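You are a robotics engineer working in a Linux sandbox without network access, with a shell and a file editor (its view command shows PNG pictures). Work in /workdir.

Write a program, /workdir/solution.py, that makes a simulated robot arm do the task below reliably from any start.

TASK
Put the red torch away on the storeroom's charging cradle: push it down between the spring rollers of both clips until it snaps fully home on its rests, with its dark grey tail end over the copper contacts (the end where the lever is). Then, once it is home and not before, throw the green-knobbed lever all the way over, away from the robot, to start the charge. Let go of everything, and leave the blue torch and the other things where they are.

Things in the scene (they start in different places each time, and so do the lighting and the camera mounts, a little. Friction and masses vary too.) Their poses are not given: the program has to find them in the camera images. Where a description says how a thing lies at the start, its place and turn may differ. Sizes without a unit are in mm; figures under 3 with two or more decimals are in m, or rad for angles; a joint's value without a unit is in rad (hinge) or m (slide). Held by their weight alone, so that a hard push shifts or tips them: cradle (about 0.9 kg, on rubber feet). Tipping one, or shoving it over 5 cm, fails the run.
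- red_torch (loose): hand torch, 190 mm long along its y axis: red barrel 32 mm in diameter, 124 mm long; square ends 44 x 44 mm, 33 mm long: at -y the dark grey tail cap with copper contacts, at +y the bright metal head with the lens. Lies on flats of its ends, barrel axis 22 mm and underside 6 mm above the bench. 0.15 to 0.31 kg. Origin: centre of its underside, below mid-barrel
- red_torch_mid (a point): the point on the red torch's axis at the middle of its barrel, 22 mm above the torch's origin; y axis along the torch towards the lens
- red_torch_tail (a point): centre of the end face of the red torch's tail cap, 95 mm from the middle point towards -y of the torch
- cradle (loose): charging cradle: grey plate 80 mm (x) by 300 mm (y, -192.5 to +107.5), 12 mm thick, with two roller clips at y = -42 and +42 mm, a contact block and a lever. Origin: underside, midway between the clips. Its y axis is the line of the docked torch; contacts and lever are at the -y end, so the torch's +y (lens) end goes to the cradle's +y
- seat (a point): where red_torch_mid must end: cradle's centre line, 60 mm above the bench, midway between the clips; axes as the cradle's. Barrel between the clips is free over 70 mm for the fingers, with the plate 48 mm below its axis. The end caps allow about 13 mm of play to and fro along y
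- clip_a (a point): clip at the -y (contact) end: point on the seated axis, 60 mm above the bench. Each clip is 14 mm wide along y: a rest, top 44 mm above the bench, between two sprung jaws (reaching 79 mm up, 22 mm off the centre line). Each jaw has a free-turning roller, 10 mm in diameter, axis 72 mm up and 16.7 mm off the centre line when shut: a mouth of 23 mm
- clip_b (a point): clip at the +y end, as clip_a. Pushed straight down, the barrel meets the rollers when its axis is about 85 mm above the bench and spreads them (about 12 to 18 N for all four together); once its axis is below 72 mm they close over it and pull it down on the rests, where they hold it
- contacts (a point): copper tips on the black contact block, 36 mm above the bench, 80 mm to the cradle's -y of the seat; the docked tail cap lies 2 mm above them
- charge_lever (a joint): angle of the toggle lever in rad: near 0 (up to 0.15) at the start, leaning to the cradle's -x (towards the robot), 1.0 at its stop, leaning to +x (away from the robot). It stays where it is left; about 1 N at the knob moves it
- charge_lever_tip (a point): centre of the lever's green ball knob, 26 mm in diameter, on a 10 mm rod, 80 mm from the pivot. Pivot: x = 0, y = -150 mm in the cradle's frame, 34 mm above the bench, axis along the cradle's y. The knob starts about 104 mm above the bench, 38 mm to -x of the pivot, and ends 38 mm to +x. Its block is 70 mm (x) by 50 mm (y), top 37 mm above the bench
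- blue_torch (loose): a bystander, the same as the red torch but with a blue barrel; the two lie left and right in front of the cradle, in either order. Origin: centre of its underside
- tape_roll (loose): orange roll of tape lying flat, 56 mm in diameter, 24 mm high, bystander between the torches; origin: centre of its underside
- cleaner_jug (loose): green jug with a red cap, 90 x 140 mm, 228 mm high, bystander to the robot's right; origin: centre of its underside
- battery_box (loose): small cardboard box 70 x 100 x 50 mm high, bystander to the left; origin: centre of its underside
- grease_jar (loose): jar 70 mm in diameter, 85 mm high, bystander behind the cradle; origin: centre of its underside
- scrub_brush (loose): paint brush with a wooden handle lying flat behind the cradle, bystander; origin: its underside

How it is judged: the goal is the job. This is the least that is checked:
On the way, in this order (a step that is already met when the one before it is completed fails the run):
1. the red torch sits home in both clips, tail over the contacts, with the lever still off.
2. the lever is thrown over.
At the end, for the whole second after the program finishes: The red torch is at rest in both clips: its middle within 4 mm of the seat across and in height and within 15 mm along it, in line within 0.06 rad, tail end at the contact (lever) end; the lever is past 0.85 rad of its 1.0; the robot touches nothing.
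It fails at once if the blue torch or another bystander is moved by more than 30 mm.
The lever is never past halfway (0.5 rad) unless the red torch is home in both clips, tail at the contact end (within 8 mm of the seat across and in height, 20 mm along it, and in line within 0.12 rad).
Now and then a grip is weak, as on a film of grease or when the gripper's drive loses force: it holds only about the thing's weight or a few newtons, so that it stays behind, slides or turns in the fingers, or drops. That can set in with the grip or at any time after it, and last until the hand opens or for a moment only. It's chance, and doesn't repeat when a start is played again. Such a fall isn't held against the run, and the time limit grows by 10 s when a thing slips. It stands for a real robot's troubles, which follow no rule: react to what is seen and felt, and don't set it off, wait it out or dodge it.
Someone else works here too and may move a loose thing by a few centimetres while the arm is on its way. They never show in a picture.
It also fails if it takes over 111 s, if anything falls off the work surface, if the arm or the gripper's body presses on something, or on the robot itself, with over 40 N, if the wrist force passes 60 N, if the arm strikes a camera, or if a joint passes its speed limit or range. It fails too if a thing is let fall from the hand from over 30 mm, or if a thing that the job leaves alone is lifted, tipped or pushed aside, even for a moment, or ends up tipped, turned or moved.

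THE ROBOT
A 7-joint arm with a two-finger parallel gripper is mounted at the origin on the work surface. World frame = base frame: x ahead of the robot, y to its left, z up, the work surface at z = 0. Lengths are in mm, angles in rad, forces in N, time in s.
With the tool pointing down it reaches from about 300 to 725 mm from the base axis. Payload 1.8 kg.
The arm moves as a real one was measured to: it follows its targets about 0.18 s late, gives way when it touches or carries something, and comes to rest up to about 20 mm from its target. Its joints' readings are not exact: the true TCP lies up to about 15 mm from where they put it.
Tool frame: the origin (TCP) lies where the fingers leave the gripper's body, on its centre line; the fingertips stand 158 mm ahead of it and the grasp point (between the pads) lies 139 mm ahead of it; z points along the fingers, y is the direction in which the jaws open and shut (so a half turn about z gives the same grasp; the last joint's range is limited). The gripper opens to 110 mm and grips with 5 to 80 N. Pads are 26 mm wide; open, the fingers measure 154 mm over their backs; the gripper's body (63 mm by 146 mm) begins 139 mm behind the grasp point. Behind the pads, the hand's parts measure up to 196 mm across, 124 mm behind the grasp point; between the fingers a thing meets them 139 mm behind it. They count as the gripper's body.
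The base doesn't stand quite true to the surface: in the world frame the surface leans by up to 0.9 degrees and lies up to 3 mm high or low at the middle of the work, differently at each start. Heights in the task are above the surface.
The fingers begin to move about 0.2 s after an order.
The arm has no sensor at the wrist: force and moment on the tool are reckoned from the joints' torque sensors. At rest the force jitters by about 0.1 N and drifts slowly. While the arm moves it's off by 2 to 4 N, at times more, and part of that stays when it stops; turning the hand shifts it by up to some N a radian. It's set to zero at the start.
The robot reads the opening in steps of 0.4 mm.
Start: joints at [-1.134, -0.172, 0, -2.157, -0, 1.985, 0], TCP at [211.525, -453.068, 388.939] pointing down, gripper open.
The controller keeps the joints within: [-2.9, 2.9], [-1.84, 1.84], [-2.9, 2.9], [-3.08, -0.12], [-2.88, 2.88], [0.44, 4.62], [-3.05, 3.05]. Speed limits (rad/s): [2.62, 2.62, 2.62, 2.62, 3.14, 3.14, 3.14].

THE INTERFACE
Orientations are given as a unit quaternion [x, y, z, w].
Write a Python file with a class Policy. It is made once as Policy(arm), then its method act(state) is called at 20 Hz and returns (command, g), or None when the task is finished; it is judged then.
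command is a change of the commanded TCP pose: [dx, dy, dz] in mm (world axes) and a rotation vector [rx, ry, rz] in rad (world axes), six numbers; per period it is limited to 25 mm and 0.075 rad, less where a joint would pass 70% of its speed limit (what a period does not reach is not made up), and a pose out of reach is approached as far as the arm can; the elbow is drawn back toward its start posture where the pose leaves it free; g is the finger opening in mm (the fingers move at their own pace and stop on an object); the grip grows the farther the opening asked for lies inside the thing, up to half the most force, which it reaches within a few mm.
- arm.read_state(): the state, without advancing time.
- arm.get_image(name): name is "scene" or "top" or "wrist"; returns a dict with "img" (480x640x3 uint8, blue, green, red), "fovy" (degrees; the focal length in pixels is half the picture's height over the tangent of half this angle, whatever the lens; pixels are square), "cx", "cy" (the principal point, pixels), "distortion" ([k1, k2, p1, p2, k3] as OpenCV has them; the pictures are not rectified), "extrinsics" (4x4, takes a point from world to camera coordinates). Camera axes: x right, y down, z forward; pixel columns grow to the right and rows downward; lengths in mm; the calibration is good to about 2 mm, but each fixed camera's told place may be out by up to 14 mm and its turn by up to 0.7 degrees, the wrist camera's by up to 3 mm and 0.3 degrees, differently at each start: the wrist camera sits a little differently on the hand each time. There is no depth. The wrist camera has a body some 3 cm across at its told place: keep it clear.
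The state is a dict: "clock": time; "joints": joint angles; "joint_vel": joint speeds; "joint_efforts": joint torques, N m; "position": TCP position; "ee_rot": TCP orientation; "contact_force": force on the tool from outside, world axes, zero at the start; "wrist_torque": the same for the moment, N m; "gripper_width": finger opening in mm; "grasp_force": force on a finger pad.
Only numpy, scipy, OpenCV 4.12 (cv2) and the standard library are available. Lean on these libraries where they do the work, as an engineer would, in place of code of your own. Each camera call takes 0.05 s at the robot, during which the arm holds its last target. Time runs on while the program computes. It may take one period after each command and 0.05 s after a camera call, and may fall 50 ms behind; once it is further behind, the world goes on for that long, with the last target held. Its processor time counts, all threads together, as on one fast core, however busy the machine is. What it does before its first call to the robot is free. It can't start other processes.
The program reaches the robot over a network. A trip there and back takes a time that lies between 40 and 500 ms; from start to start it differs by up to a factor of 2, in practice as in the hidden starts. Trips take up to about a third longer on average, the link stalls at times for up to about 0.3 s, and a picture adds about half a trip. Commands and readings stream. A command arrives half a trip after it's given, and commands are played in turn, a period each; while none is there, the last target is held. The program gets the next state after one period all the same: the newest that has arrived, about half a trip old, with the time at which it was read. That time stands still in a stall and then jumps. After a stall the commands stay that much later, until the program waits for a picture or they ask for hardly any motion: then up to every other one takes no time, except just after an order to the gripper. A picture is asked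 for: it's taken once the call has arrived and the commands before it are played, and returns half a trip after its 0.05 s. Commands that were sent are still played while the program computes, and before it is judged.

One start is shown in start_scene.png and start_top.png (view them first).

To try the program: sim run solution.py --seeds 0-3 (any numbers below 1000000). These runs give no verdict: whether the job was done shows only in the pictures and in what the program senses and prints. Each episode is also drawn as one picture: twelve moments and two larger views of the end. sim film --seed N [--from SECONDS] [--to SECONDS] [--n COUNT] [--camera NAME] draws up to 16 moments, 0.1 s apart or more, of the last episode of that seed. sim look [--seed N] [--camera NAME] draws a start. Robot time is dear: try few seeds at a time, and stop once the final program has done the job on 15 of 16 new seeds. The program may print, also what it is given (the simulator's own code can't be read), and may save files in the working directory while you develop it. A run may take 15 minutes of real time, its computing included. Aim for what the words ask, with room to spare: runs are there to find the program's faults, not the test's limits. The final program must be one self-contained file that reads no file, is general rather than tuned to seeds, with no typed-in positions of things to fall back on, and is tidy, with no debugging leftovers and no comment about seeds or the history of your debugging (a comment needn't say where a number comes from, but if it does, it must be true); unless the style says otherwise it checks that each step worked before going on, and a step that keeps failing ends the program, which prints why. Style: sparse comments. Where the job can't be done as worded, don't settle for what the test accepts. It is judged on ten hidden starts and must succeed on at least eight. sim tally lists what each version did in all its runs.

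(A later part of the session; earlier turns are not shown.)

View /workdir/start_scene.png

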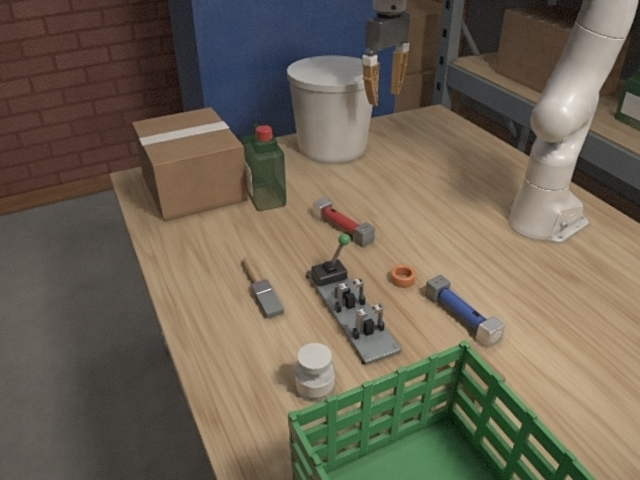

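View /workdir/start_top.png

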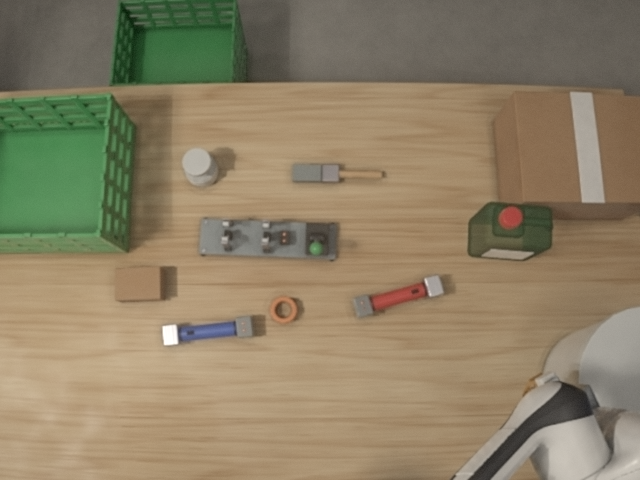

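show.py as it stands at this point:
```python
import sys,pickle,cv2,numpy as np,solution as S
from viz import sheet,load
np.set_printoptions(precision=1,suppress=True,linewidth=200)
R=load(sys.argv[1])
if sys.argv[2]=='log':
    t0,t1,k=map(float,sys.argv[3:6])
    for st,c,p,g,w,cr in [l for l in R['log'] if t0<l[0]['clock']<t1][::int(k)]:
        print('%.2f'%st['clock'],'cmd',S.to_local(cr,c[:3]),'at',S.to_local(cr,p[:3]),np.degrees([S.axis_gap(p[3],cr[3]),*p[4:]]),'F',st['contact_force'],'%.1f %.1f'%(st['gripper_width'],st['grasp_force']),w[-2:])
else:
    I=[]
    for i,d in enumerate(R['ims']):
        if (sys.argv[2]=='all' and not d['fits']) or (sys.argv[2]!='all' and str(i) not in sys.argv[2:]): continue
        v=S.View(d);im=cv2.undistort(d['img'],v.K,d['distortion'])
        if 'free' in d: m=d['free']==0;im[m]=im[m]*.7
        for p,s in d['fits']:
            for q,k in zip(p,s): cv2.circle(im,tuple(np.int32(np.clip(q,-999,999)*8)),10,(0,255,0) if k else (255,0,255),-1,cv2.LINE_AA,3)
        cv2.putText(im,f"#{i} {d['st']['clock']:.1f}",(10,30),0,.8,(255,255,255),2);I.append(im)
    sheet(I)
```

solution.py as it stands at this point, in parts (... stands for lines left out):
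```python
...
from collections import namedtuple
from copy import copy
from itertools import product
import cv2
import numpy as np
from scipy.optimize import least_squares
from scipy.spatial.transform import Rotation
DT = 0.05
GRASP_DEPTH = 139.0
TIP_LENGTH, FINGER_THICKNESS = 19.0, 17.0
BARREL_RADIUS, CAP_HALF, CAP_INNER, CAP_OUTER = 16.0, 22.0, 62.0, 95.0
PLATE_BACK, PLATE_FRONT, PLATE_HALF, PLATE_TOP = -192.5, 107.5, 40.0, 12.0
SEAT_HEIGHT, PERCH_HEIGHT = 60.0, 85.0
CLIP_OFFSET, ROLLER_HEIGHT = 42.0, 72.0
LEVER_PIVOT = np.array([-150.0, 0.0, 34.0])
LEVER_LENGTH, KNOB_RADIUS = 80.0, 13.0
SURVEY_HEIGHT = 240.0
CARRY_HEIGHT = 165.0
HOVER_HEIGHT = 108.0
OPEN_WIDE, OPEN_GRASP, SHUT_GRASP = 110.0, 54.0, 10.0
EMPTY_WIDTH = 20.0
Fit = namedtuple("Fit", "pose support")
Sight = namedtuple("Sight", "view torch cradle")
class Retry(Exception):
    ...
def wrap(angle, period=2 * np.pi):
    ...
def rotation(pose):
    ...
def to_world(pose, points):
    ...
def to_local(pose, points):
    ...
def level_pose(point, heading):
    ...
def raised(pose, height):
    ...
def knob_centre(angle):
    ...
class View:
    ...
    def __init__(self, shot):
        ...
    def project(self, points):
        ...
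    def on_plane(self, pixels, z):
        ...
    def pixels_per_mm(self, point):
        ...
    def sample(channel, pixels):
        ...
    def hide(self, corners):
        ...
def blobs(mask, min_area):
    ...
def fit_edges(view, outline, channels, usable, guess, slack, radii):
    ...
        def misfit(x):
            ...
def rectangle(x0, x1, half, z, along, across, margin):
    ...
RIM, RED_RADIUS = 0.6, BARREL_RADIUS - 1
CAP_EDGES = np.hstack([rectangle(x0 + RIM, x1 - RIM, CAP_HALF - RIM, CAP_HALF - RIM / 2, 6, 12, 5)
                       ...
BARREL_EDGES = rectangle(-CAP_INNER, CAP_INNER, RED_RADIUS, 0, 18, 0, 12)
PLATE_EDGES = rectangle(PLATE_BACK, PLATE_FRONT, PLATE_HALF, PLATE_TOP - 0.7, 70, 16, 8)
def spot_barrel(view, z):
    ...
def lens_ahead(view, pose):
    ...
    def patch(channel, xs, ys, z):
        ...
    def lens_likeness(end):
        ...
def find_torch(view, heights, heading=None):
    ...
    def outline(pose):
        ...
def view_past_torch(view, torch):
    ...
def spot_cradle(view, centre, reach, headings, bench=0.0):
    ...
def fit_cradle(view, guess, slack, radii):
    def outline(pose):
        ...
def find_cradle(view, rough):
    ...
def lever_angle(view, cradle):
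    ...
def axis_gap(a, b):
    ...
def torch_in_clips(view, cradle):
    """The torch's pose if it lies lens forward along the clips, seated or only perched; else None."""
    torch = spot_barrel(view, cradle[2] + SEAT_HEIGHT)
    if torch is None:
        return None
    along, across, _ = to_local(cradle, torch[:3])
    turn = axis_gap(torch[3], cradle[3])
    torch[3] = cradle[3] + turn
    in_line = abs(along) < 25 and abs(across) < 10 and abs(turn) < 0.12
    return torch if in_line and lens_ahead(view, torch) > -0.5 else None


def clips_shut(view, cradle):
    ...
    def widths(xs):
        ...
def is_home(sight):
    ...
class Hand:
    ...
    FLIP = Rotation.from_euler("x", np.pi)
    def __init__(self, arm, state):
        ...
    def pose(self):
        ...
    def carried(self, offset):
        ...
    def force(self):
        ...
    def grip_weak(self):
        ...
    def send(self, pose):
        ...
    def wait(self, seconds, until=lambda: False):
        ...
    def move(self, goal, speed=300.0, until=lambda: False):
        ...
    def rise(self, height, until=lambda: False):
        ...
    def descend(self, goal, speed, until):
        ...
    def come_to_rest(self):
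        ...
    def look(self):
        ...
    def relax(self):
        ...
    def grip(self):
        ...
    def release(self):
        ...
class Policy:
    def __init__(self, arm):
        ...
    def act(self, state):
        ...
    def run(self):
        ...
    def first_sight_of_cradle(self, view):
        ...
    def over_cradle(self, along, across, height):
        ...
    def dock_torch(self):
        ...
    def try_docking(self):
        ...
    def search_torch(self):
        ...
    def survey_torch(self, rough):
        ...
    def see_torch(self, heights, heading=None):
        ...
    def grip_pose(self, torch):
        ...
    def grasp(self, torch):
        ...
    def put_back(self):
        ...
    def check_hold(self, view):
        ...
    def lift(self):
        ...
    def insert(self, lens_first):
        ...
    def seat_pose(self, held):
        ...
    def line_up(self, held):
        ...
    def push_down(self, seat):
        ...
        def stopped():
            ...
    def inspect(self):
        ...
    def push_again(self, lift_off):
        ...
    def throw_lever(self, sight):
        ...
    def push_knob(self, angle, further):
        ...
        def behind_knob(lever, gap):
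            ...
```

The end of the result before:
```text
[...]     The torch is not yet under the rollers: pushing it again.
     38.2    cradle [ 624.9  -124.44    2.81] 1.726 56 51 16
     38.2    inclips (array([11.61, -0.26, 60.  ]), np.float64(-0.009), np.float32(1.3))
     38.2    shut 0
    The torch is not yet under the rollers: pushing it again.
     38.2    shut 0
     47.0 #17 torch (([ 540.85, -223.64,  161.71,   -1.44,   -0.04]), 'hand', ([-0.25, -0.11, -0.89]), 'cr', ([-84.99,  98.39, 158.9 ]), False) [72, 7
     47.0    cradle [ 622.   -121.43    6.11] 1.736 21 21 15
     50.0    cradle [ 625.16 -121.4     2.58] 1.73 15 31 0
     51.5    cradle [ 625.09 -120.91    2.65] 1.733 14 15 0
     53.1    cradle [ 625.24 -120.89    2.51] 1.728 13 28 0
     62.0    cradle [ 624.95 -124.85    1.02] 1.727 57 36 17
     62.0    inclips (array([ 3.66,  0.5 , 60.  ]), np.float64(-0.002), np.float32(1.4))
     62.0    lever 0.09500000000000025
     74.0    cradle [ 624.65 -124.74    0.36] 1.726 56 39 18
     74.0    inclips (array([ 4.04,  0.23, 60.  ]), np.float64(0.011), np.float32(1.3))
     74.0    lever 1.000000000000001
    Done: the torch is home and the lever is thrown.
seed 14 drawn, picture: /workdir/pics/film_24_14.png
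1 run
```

```bash
cd /workdir; sed -i 's/abs(along) < 25 and/abs(along) < 32 and/' solution.py; cat solution.py; awk 'length>120' solution.py; python3 show.py 92199 5 8 10 
```

View /workdir/m.png

```text
"""Dock the red torch in the charging cradle, then throw the charge lever.

Poses are vectors [x, y, z, heading, pitch, roll] in mm and rad. A body's own frame has x along
its length: towards the lens for the torch, away from the lever for the cradle.
"""
from collections import namedtuple
from copy import copy
from itertools import product

import cv2
import numpy as np
from scipy.optimize import least_squares
from scipy.spatial.transform import Rotation

DT = 0.05
GRASP_DEPTH = 139.0
TIP_LENGTH, FINGER_THICKNESS = 19.0, 17.0

BARREL_RADIUS, CAP_HALF, CAP_INNER, CAP_OUTER = 16.0, 22.0, 62.0, 95.0
PLATE_BACK, PLATE_FRONT, PLATE_HALF, PLATE_TOP = -192.5, 107.5, 40.0, 12.0
SEAT_HEIGHT, PERCH_HEIGHT = 60.0, 85.0
CLIP_OFFSET, ROLLER_HEIGHT = 42.0, 72.0
LEVER_PIVOT = np.array([-150.0, 0.0, 34.0])
LEVER_LENGTH, KNOB_RADIUS = 80.0, 13.0

SURVEY_HEIGHT = 240.0
CARRY_HEIGHT = 165.0
HOVER_HEIGHT = 108.0
OPEN_WIDE, OPEN_GRASP, SHUT_GRASP = 110.0, 54.0, 10.0
EMPTY_WIDTH = 20.0

Fit = namedtuple("Fit", "pose support")
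Sight = namedtuple("Sight", "view torch cradle")


class Retry(Exception):
    """A step did not work, but may when tried again."""


def wrap(angle, period=2 * np.pi):
    return (angle + period / 2) % period - period / 2


def rotation(pose):
    return Rotation.from_euler("ZYX", pose[3:])


def to_world(pose, points):
    return rotation(pose).apply(points) + pose[:3]


def to_local(pose, points):
    return rotation(pose).inv().apply(points - pose[:3])


def level_pose(point, heading):
    return np.array([*point, heading, 0.0, 0.0])


def raised(pose, height):
    return pose + [0, 0, height, 0, 0, 0]


def knob_centre(angle):
    return LEVER_PIVOT + LEVER_LENGTH * np.array([0.0, -np.sin(angle - 0.5), np.cos(angle - 0.5)])


class View:
    """A rectified picture as colour ratios, which shadows hardly change."""

    def __init__(self, shot):
        focal = shot["img"].shape[0] / 2 / np.tan(np.radians(shot["fovy"]) / 2)
        self.K = np.array([[focal, 0, shot["cx"]], [0, focal, shot["cy"]], [0, 0, 1]])
        self.P = self.K @ shot["extrinsics"][:3]
        self.eye = np.linalg.inv(shot["extrinsics"])[:3, 3]
        img = cv2.undistort(shot["img"], self.K, np.asarray(shot["distortion"]))
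        b, g, r = cv2.split(cv2.GaussianBlur(img.astype(np.float32), (0, 0), 0.8))
        self.light = b + g + r + 30
        self.grey = (b - r) / self.light
        self.red = (r - 2 * g + b) / self.light
        self.frame = np.zeros(b.shape, np.uint8)
        self.frame[4:-16, 6:-6] = 1
        self.free = self.frame.copy()

    def project(self, points):
        q = points @ self.P[:, :3].T + self.P[:, 3]
        return q[..., :2] / q[..., 2:]

    def on_plane(self, pixels, z):
        rays = np.c_[pixels, np.ones(len(pixels))] @ np.linalg.inv(self.P[:, :3]).T
        return self.eye + rays * (z - self.eye[2]) / rays[:, 2:]

    def pixels_per_mm(self, point):
        return self.K[0, 0] / np.linalg.norm(point - self.eye)

    @staticmethod
    def sample(channel, pixels):
        return cv2.remap(channel, np.float32(pixels), None, cv2.INTER_LINEAR)

    def hide(self, corners):
        cv2.fillConvexPoly(self.free, cv2.convexHull(np.int32(self.project(corners))), 0)


def blobs(mask, min_area):
    count, labels, stats, _ = cv2.connectedComponentsWithStats(mask.astype(np.uint8))
    return [cv2.findNonZero(np.uint8(labels == i))[:, 0].astype(float)
            for i in range(1, count) if stats[i, cv2.CC_STAT_AREA] >= min_area]


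def fit_edges(view, outline, channels, usable, guess, slack, radii):
    """Fit the leading pose entries so that the outline lies on colour edges.

    outline(pose) gives edge points and a neighbour of each along the edge, anticlockwise from
    above; channels pairs each colour map that falls across an edge with the points it applies to.
    """
    n = len(slack)
    pose = guess.copy()
    for radius in radii:
        here, ahead = (view.project(p) for p in outline(pose))
        normal = (ahead - here) @ np.array([[0, 1], [-1, 0]])
        normal /= np.linalg.norm(normal, axis=1, keepdims=True)
        steps = np.arange(-radius - 1.5, radius + 1.6, 0.25)
        scan = here[:, None] + steps[:, None] * normal[:, None]
        profile = np.vstack([view.sample(channel, scan[rows]) for channel, rows in channels])
        fall = profile[:, :-12] - profile[:, 12:]
        edge = here + steps[6:-6][fall.argmax(1), None] * normal
        seen = (fall.max(1) > 0.035) & (view.sample(usable, edge[None])[0] > 0)

        def misfit(x):
            points = view.project(outline(np.r_[x, guess[n:]])[0])
            return np.r_[((points - edge) * normal).sum(1)[seen], (x - guess[:n]) / slack]

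        result = least_squares(misfit, pose[:n], loss="cauchy", f_scale=max(radius / 4, 0.7),
                               x_scale=slack, max_nfev=12)
        pose[:n] = result.x
    support = np.zeros(len(here), bool)
    support[seen] = np.abs(result.fun[:-n]) < max(1.5, 1.1 * view.pixels_per_mm(pose[:3]))
    return Fit(pose, support)


def rectangle(x0, x1, half, z, along, across, margin):
    xs, ys = np.linspace(x0 + margin, x1 - margin, along), np.linspace(margin - half, half - margin, across)
    rows = np.array([(x, -half, z, 1, 0, 0) for x in xs] + [(x, half, z, -1, 0, 0) for x in xs]
                    + [(x1, y, z, 0, 1, 0) for y in ys] + [(x0, y, z, 0, -1, 0) for y in ys], float)
    return np.array([rows[:, :3], rows[:, :3] + rows[:, 3:]])


# Glossy rims mirror the bench, so the colour edges lie a little inside the true outlines.
RIM, RED_RADIUS = 0.6, BARREL_RADIUS - 1
CAP_EDGES = np.hstack([rectangle(x0 + RIM, x1 - RIM, CAP_HALF - RIM, CAP_HALF - RIM / 2, 6, 12, 5)
                       for x0, x1 in ((-CAP_OUTER, -CAP_INNER), (CAP_INNER, CAP_OUTER))])
BARREL_EDGES = rectangle(-CAP_INNER, CAP_INNER, RED_RADIUS, 0, 18, 0, 12)
PLATE_EDGES = rectangle(PLATE_BACK, PLATE_FRONT, PLATE_HALF, PLATE_TOP - 0.7, 70, 16, 8)


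def spot_barrel(view, z):
    """Rough pose of the red barrel, taken to lie at height z."""
    bridge = int(2.5 * view.pixels_per_mm(np.r_[view.eye[:2], z])) * 2 + 1
    mask = np.uint8((view.red > np.maximum(0.08, -0.55 * view.grey)) & (view.grey < -0.08) & (view.free > 0))
    mask = cv2.morphologyEx(mask, cv2.MORPH_CLOSE, np.ones((bridge, bridge)))
    for pixels in sorted(blobs(mask, 150), key=len, reverse=True):
        points = view.on_plane(pixels, z + 8)[:, :2]
        centre, size, angle = cv2.minAreaRect(np.float32(points))
        if 75 < max(size) < 190 and 15 < min(size) < 60 and max(size) > 2 * min(size):
            return level_pose([*centre, z], np.radians(angle + 90 * (size[1] > size[0])))
    return None


def lens_ahead(view, pose):
    """Positive if the lens is at +x: that end has the switch, a brighter cap and no contacts."""
    def patch(channel, xs, ys, z):
        points = to_world(pose, list(product(xs, ys, [z])))
        return view.sample(channel, view.project(points).reshape(len(xs), len(ys), 2))

    def lens_likeness(end):
        cap = end * np.arange(71, 88), np.arange(-12, 13), CAP_HALF
        grey = patch(view.grey, *cap)
        red = patch(view.red, end * np.arange(15, 48), np.arange(-6, 7), BARREL_RADIUS).mean(1)
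        contacts = (np.median(grey) - np.percentile(grey, 5)) / 0.12
        switch = 1.5 * (1 - red.min() / max(red.max(), 0.05))
        brightness = np.log(np.median(patch(view.light, *cap)) + 1)
        return max(switch, 0.4) - max(contacts, 0.3) + brightness

    return lens_likeness(1) - lens_likeness(-1)


def find_torch(view, heights, heading=None):
    """Pose of the red torch's middle, from the best fit among the guessed heights.

    A rough heading, if known, settles which end is the lens.
    """
    def outline(pose):
        eye = to_local(pose, view.eye)
        rise = np.arcsin(RED_RADIUS / max(np.hypot(eye[1], eye[2]), RED_RADIUS))
        turn = np.arctan2(eye[2], eye[1]) - np.sign(BARREL_EDGES[..., 1]) * (np.pi / 2 - rise)
        barrel = np.dstack([BARREL_EDGES[..., 0], RED_RADIUS * np.cos(turn), RED_RADIUS * np.sin(turn)])
        return to_world(pose, np.hstack([barrel, CAP_EDGES]).reshape(-1, 3)).reshape(2, -1, 3)

    n = BARREL_EDGES.shape[1]
    channels = [(view.red, slice(n)), (view.grey, slice(n, None))]
    spots = [spot_barrel(view, z) for z in heights]
    guesses = [level_pose(to_world(spot, [shift, 0, 0]), spot[3])
               for spot in spots if spot is not None for shift in (0, -7, 7)]
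    fits = [fit_edges(view, outline, channels, view.frame, guess, [20, 20, 20, 0.3, 0.1], (14, 7, 4, 3))
            for guess in guesses]
    best = max(fits, key=lambda fit: fit.support.sum(), default=None)
    if best is None or best.support[:n].sum() < 6 or best.support.sum() < 28:
        return None
    pose = best.pose
    if (lens_ahead(view, pose) if heading is None else np.cos(pose[3] - heading)) < 0:
        pose[3:5] = pose[3] + np.pi, -pose[4]
    pose[3] = wrap(pose[3])
    return pose


def view_past_torch(view, torch):
    """A copy of the view with the torch masked out."""
    view = copy(view)
    view.free = view.free.copy()
    cap, barrel = (-CAP_HALF - 3, CAP_HALF + 3), (-BARREL_RADIUS - 2, BARREL_RADIUS + 2)
    view.hide(to_world(torch, list(product((-CAP_INNER, CAP_INNER), barrel, (-5, 5)))))
    for end in (-1, 1):
        view.hide(to_world(torch, list(product((end * (CAP_INNER - 3), end * (CAP_OUTER + 8)), cap, cap))))
    return view


def spot_cradle(view, centre, reach, headings, bench=0.0):
    """Rough cradle pose: the best match of a grey rectangle on wood, within reach of centre."""
    cell, border = 4.0, 5
    size = int((PLATE_FRONT - PLATE_BACK) / cell), int(2 * PLATE_HALF / cell)
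    inner = np.pad(np.ones(size, np.float32), border)
    template = inner / inner.sum() - (1 - inner) / (1 - inner).sum()
    xs = np.arange(PLATE_BACK - border * cell - reach, PLATE_FRONT + border * cell + reach, cell) + cell / 2
    ys = np.arange(-PLATE_HALF - border * cell - reach, PLATE_HALF + border * cell + reach, cell) + cell / 2
    grid = np.dstack([*np.meshgrid(xs, ys, indexing="ij"), np.full((len(xs), len(ys)), PLATE_TOP)])
    wood = np.median(view.grey[view.free > 0])
    greyness = np.float32(np.clip(1 - 2 * view.grey / wood, -1, 1) * view.free)
    matches = []
    for heading in headings:
        frame = level_pose([*centre[:2], bench], heading)
        pixels = view.project(to_world(frame, grid.reshape(-1, 3))).reshape(len(xs), len(ys), 2)
        _, score, _, (j, i) = cv2.minMaxLoc(cv2.matchTemplate(view.sample(greyness, pixels), template, cv2.TM_CCORR))
        matches.append((score, level_pose(to_world(frame, [i * cell - reach, j * cell - reach, 0]), heading)))
    score, pose = max(matches, key=lambda match: match[0])
    return pose if score > 0.5 else None


def fit_cradle(view, guess, slack, radii):
    def outline(pose):
        return to_world(pose, PLATE_EDGES.reshape(-1, 3)).reshape(2, -1, 3)

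    return fit_edges(view, outline, [(view.grey, slice(None))], view.free, guess, slack, radii)


def find_cradle(view, rough):
    guess = spot_cradle(view, rough, 80, rough[3] + np.radians(np.arange(-24, 25, 3)), rough[2])
    if guess is None:
        return None
    fit = fit_cradle(view, guess, [20, 20, 10, 0.2], (12, 6, 3))
    sides, ends = fit.support[:140].reshape(2, -1).sum(1), fit.support[140:].sum()
    return fit.pose if sides.min() >= 12 and ends >= 6 else None


def lever_angle(view, cradle):
    """Lever angle from the green knob nearest its arc, or None if there is none close to it."""
    angles = np.arange(-0.2, 1.2, 0.005)
    arc = to_world(cradle, [knob_centre(a) for a in angles])
    scale = view.pixels_per_mm(arc.mean(0))
    best = 15.0, None
    for pixels in blobs(view.red < -0.1, 30):
        centre, radius = cv2.minEnclosingCircle(np.float32(pixels))
        gaps = np.linalg.norm(view.project(arc) - centre, axis=1) / scale
        if 0.6 < radius / scale / KNOB_RADIUS < 1.5 and gaps.min() < best[0]:
            best = gaps.min(), angles[gaps.argmin()]
    return best[1]


def axis_gap(a, b):
    """Turn from heading b to heading a, for things that are the same after a half turn."""
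    return wrap(a - b, np.pi)


def torch_in_clips(view, cradle):
    """The torch's pose if it lies lens forward along the clips, seated or only perched; else None."""
    torch = spot_barrel(view, cradle[2] + SEAT_HEIGHT)
    if torch is None:
        return None
    along, across, _ = to_local(cradle, torch[:3])
    turn = axis_gap(torch[3], cradle[3])
    torch[3] = cradle[3] + turn
    in_line = abs(along) < 32 and abs(across) < 10 and abs(turn) < 0.12
    return torch if in_line and lens_ahead(view, torch) > -0.5 else None


def clips_shut(view, cradle):
    """How many clips have their rollers closed over the barrel, narrowing its red."""
    def widths(xs):
        points = to_world(cradle, list(product(xs, np.arange(-25, 25, 0.25), [ROLLER_HEIGHT])))
        redness = view.sample(view.red, view.project(points).reshape(len(xs), -1, 2))
        red = redness > np.maximum(0.55 * redness.max(1, keepdims=True), 0.05)
        return (red.shape[1] - red.argmax(1) - red[:, ::-1].argmax(1)) * red.any(1)

    barrel = max(np.median(widths(np.arange(-20, 21))), 1)
    shares = np.array([widths(np.arange(-10, 11) + side * CLIP_OFFSET) / barrel for side in (-1, 1)])
    return np.count_nonzero(((shares > 0.5) & (shares < 0.87)).sum(1) >= 8)


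def is_home(sight):
    return sight.torch is not None and clips_shut(sight.view, sight.cradle) == 2


class Hand:
    """Moves the grasp point. Its frame has z up and x towards the wrist camera.

    The methods that take time are generators of commands, one per period.
    """

    FLIP = Rotation.from_euler("x", np.pi)

    def __init__(self, arm, state):
        self.arm, self.state = arm, state
        self.opening = OPEN_WIDE
        self.holding = False
        self.command = np.zeros(6)
        self.command = self.pose()
        self.trim = np.zeros(6)

    def pose(self):
        tool = Rotation.from_quat(self.state["ee_rot"])
        pose = np.r_[self.state["position"] + tool.apply([0, 0, GRASP_DEPTH]), (tool * self.FLIP).as_euler("ZYX")]
        pose[3] = self.command[3] + wrap(pose[3] - self.command[3])
        return pose

    def carried(self, offset):
        pose = self.pose()
        return np.r_[to_world(pose, offset), pose[3:]]

    def force(self):
        return np.array(self.state["contact_force"])

    def grip_weak(self):
        return self.state["grasp_force"] < 15

    def send(self, pose):
        if self.holding and self.state["gripper_width"] < EMPTY_WIDTH:
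            self.holding = False
            raise Retry("the torch slipped out of the fingers")
        shift = to_world(pose, [0, 0, GRASP_DEPTH]) - to_world(self.command, [0, 0, GRASP_DEPTH])
        turn = (rotation(pose) * rotation(self.command).inv()).as_rotvec()
        self.command = pose
        return np.r_[shift, turn]

    def wait(self, seconds, until=lambda: False):
< truncated lines 354-377 >
...self.pose())[:2], -speed * DT, 0, 0, 0]
            yield self.send(self.command + step)

    def come_to_rest(self):
        """A picture is only taken once all commands are played, so the state is current after it."""
        yield from self.wait(0.4)
        shot = self.arm.get_image("wrist")
        self.state = self.arm.read_state()
        return shot

    def look(self):
        """Take a wrist view at rest, and note how far the arm stands from its target."""
        view = View((yield from self.come_to_rest()))
        pose, half = self.pose(), self.state["gripper_width"] / 2
        self.trim = self.command - pose
        for side in (-1, 1):
            tip = product((-16, 16), (side * (half - 2), side * (half + 6)), [-TIP_LENGTH])
            root = product((-20, 20), (side * (half - 2), side * (half + 40)), [100])
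            view.hide(to_world(pose, [*tip, *root]))
        return view

    def relax(self):
        """Take the push off, so that the arm does not spring forward when it comes free."""
        yield from self.come_to_rest()
        goal = self.command - self.trim
        goal[:3] = self.pose()[:3]
        yield from self.move(goal, 80)

    def grip(self):
        self.opening = SHUT_GRASP
        yield from self.wait(2.0, lambda: self.state["grasp_force"] > 30)
        yield from self.wait(0.2)
        if not 24 < self.state["gripper_width"] < 37 or self.grip_weak():
            yield from self.release()
            raise Retry("the grip on the barrel is not firm")
        self.holding = True

    def release(self):
        self.holding = False
        self.opening = OPEN_GRASP
        yield from self.wait(2.5, lambda: self.state["gripper_width"] > OPEN_GRASP - 8)


class Policy:
    def __init__(self, arm):
        self.arm = arm
        self.hand = None
        self.cradle = None
        self.torch = None  # rough pose, where one is known without searching
        self.picked_at = None
        self.centre_offset = 0.0  # where the wrist camera sees the middle of the jaws, sideways
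        self.steps = self.run()

    def act(self, state):
        self.hand = self.hand or Hand(self.arm, state)
        self.hand.state = state
        command = next(self.steps, None)
        return None if command is None else (command, self.hand.opening)

    def run(self):
        try:
            view = View(self.arm.get_image("top"))
            self.cradle = self.first_sight_of_cradle(view)
            self.torch = spot_barrel(view, CAP_HALF)
            sight = yield from self.dock_torch()
            yield from self.throw_lever(sight)
            print("Done: the torch is home and the lever is thrown.")
        except Retry as problem:
            print(f"Giving up: {problem}.")
        yield from self.hand.wait(0.3)

    def first_sight_of_cradle(self, view):
        middle = view.on_plane(view.K[None, :2, 2], 0)[0]
        cradle = spot_cradle(view, middle, 380, np.radians(np.arange(50, 131, 5)))
        if cradle is None:
            raise Retry("the cradle is not in sight")
        return cradle

    def over_cradle(self, along, across, height):
        """Hand pose in the cradle's frame, keeping the hand's nearer way round."""
        heading = self.hand.command[3] + axis_gap(self.cradle[3], self.hand.command[3])
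        return level_pose(to_world(self.cradle, [along, across, height]), heading)

    def dock_torch(self):
        for tries_left in (3, 2, 1, 0):
            try:
                return (yield from self.try_docking())
            except Retry as problem:
                if self.hand.holding:
                    yield from self.put_back()
                if not tries_left:
                    raise
                print(f"Trying again: {problem}.")

    def try_docking(self):
        rough, self.torch = self.torch, None
        if rough is None:
            rough = yield from self.search_torch()
        near_clips = np.linalg.norm(rough[:2] - self.cradle[:2]) < 80
        sight = (yield from self.inspect()) if near_clips else None
        if sight is None or sight.torch is None:
            torch = yield from self.survey_torch(rough)
            lens_first = yield from self.grasp(torch)
            yield from self.lift()
            yield from self.insert(lens_first)
            sight = yield from self.inspect()
        for second_go in (False, True):
            if sight.torch is not None and not is_home(sight):
                print("The torch is not yet under the rollers: pushing it again.")
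                yield from self.push_again(lift_off=second_go and not clips_shut(sight.view, sight.cradle))
                sight = yield from self.inspect()
        if not is_home(sight):
            raise Retry("the torch is not home in the clips")
        return sight

    def search_torch(self):
        hand = self.hand
        yield from hand.rise(SURVEY_HEIGHT)
        hand.opening = OPEN_WIDE
        for _ in range(2):
            rough = spot_barrel((yield from hand.look()), CAP_HALF)
            for name in ("top", "scene"):
                if rough is None:
                    rough = spot_barrel(View(self.arm.get_image(name)), CAP_HALF)
            if rough is not None:
                return rough
            here = hand.pose()
            drawn_in = here[:2] * 330 / np.linalg.norm(here[:2])
            yield from hand.move(level_pose([*drawn_in, SURVEY_HEIGHT + 60], here[3]))
        raise Retry("the red torch is not in sight")

    def survey_torch(self, rough):
        hand = self.hand
        yield from hand.rise(CARRY_HEIGHT)
        hand.opening = OPEN_WIDE
        bearing = np.arctan2(rough[1], rough[0])
        yield from hand.move(level_pose([*rough[:2], SURVEY_HEIGHT - 20], bearing + axis_gap(rough[3], bearing)))
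        return (yield from self.see_torch((CAP_HALF, SEAT_HEIGHT, PERCH_HEIGHT)))

    def see_torch(self, heights, heading=None):
        for _ in range(2):
            torch = find_torch((yield from self.hand.look()), heights, heading)
            if torch is not None:
                return torch
        raise Retry("the wrist camera cannot make out the red torch")

    def grip_pose(self, torch):
        heading = self.hand.command[3] + axis_gap(torch[3], self.hand.command[3])
        pitch = torch[4] * np.cos(heading - torch[3]) if abs(torch[4]) > 0.15 else 0.0
        return np.array([*torch[:3], heading, pitch, 0.0])

    def grasp(self, torch):
        """Grip the middle of the barrel, looking again at each stage as the torch may be moved."""
        hand = self.hand
        hand.opening = OPEN_GRASP
        for _ in range(5):
            above = raised(self.grip_pose(torch), 68)
            yield from hand.move(above, 200)
            torch = yield from self.see_torch([torch[2]], torch[3])
            grip = self.grip_pose(torch)
            if np.linalg.norm((grip - hand.pose())[:2]) > 8 or abs(grip[3] - hand.pose()[3]) > 0.1:
                continue
            rest = hand.force()
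            yield from hand.move(raised(grip, 50), 100)
            yield from hand.move(grip, 60, lambda: (hand.force() - rest)[2] > 12)
            torch = yield from self.see_torch([torch[2]], torch[3])
            grip = self.grip_pose(torch)
            along, across, height = to_local(hand.pose(), grip[:3])
            if abs(along) < 10 and abs(across) < 8 and height > -10:
                break
            yield from hand.rise(above[2])
        else:
            raise Retry("the fingers cannot get round the barrel")
        yield from hand.move(grip, 40)
        self.picked_at = self.torch = grip
        yield from hand.grip()
        self.torch = None
        return np.cos(torch[3] - grip[3]) > 0

    def put_back(self):
        hand, spot = self.hand, self.picked_at
        hand.holding = False
        if np.linalg.norm((hand.pose() - spot)[:2]) > 15:
            yield from hand.rise(CARRY_HEIGHT)
            yield from hand.move(np.r_[spot[:2], CARRY_HEIGHT, spot[3:]], 200)
        if hand.state["gripper_width"] < EMPTY_WIDTH:
            return
        rest = hand.force()
        yield from hand.move(raised(spot, -4), 70, lambda: (hand.force() - rest)[2] > 18)
        yield from hand.relax()
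        yield from hand.release()
        self.torch = spot

    def check_hold(self, view):
        """Where the middle of the torch is in the hand's frame."""
        here = self.hand.pose()
        torch = find_torch(view, [here[2]], here[3])
        if torch is None:
            raise Retry("the torch is not seen square in the fingers")
        held = to_local(here, torch[:3])
        if abs(held[0]) > 16 or abs(held[2]) > 15 or abs(torch[4]) > 0.2:
            raise Retry("the torch has shifted in the fingers")
        self.centre_offset = held[1]
        return held

    def lift(self):
        hand = self.hand
        yield from hand.rise(CARRY_HEIGHT, hand.grip_weak)
        view = yield from hand.look()
        if hand.grip_weak():
            raise Retry("the grip has gone weak")
        self.check_hold(view)

    def insert(self, lens_first):
        hand = self.hand
        for _ in range(3):
            beside = self.over_cradle(0 if lens_first else -85, 100, CARRY_HEIGHT)
            beside[3] = self.cradle[3] - (0 if lens_first else np.pi)
            yield from hand.rise(CARRY_HEIGHT)
            yield from hand.move(beside, 250)
            view = yield from hand.look()
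            held = self.check_hold(view)
            cradle = find_cradle(view_past_torch(view, hand.carried(held)), self.cradle)
            if cradle is None:
                continue
            self.cradle = cradle
            if (yield from self.line_up(held)) and (yield from self.push_down(self.seat_pose(held))):
                yield from hand.release()
                return
        raise Retry("the torch cannot be lined up with the clips")

    def seat_pose(self, held):
        """The hand pose that puts the held torch on the seat."""
        seat = self.over_cradle(0, 0, SEAT_HEIGHT)
        seat[:3] = to_world(seat, -held)
        return seat

    def line_up(self, held):
        """Hover over the rollers until the plate is seen centred under the torch."""
        hand = self.hand
        yield from hand.move(raised(self.seat_pose(held), CARRY_HEIGHT - SEAT_HEIGHT), 200)
        for _ in range(4):
            yield from hand.move(raised(self.seat_pose(held), HOVER_HEIGHT - SEAT_HEIGHT), 120)
            view = view_past_torch((yield from hand.look()), hand.carried(held))
            fit = fit_cradle(view, self.cradle, [1, 1, 0.5, 0.01], (10, 5, 3))
            if fit.support.sum() < 15:
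                return False
            shift = to_local(self.cradle, fit.pose[:3]) * [0, 1, 1]
            self.cradle = level_pose(to_world(self.cradle, shift), fit.pose[3])
            seat, here = self.seat_pose(held), hand.pose()
            along, across, _ = to_local(seat, here[:3])
            if abs(along) < 6 and abs(across) < 4 and abs(here[3] - seat[3]) < 0.04:
                return True
        return False

    def push_down(self, seat):
        """Push until the rests bear the push. False if something is met above the rollers."""
        hand = self.hand
        rest = hand.force()

        def stopped():
            push, above = (hand.force() - rest)[2], hand.pose()[2] - seat[2]
            return push > (9 if above > 36 else 28 if above > 10 else 12) or above < -10

        yield from hand.descend(raised(seat, -70), 18, stopped)
        yield from hand.relax()
        return hand.pose()[2] - seat[2] < 35

    def inspect(self):
        """Torch and cradle in one picture, taken with the hand open."""
        hand = self.hand
        yield from hand.rise(CARRY_HEIGHT)
        hand.opening = OPEN_WIDE
        for _ in range(3):
            yield from hand.move(self.over_cradle(-50, 0, SURVEY_HEIGHT))
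            view = yield from hand.look()
            barrel = spot_barrel(view, self.cradle[2] + SEAT_HEIGHT)
            cradle = find_cradle(view if barrel is None else view_past_torch(view, barrel), self.cradle)
            if cradle is not None:
                self.cradle = cradle
                return Sight(view, torch_in_clips(view, cradle), cradle)
        raise Retry("the wrist camera cannot make out the cradle")

    def push_again(self, lift_off):
        """Grip the torch where it lies on the clips; push it down there, or lift it off and start over."""
        hand = self.hand
        hand.opening = OPEN_GRASP
        seat = self.seat_pose(np.array([0, self.centre_offset, 0]))
        perch = raised(seat, PERCH_HEIGHT - SEAT_HEIGHT)
        for _ in range(3):
            yield from hand.move(raised(perch, 55), 150)
            yield from hand.look()
            if np.linalg.norm((hand.pose() - seat)[:2]) < 4:
                break
        rest = hand.force()
        yield from hand.move(perch, 50, lambda: (hand.force() - rest)[2] > 12)
        yield from hand.come_to_rest()
        yield from hand.grip()
        if lift_off:
            yield from self.insert(lens_first=np.cos(seat[3] - self.cradle[3]) > 0)
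        else:
            yield from self.push_down(seat)
            yield from hand.release()

    def throw_lever(self, sight):
        angle = lever_angle(sight.view, sight.cradle)
        for attempt in range(3):
            yield from self.push_knob(angle or 0.0, further=3.0 * attempt)
            sight = yield from self.inspect()
            if not is_home(sight):
                raise Retry("the torch is no longer seen home in the clips")
            angle = lever_angle(sight.view, sight.cradle)
            if angle is not None and angle > 0.94:
                return
            print("The lever is not seen at its stop.")
        raise Retry("the lever will not go over")

    def push_knob(self, angle, further):
        """Push with the back of the shut fingers, and only just to the stop: the cradle tips easily."""
        hand = self.hand

        def behind_knob(lever, gap):
            pose = self.over_cradle(*(knob_centre(lever) + [0, KNOB_RADIUS + FINGER_THICKNESS + gap, 4]))
            pose[:3] = to_world(pose, [0, -self.centre_offset, 0])
            return pose

        hand.opening = 0.0
        yield from hand.move(raised(behind_knob(angle, 14), 60))
        yield from hand.move(behind_knob(angle, 14), 120)
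        yield from hand.look()
        if angle < 0.5:
            yield from hand.move(behind_knob(0.5, 0), 60)
        goal = stop = behind_knob(1.0, -further)
        outward = np.r_[rotation(self.cradle).apply([0, -1, 0]), 0, 0, 0]
        for _ in range(4):
            yield from hand.move(goal, 50)
            yield from hand.come_to_rest()
            short = (stop - hand.pose()) @ outward
            if short < -2 or (short < 4 and hand.state["grasp_force"] > 0.8):
                break
            goal = goal + min(short + 2.5, 10) * outward
        yield from hand.move(behind_knob(1.0, 18), 100)
```

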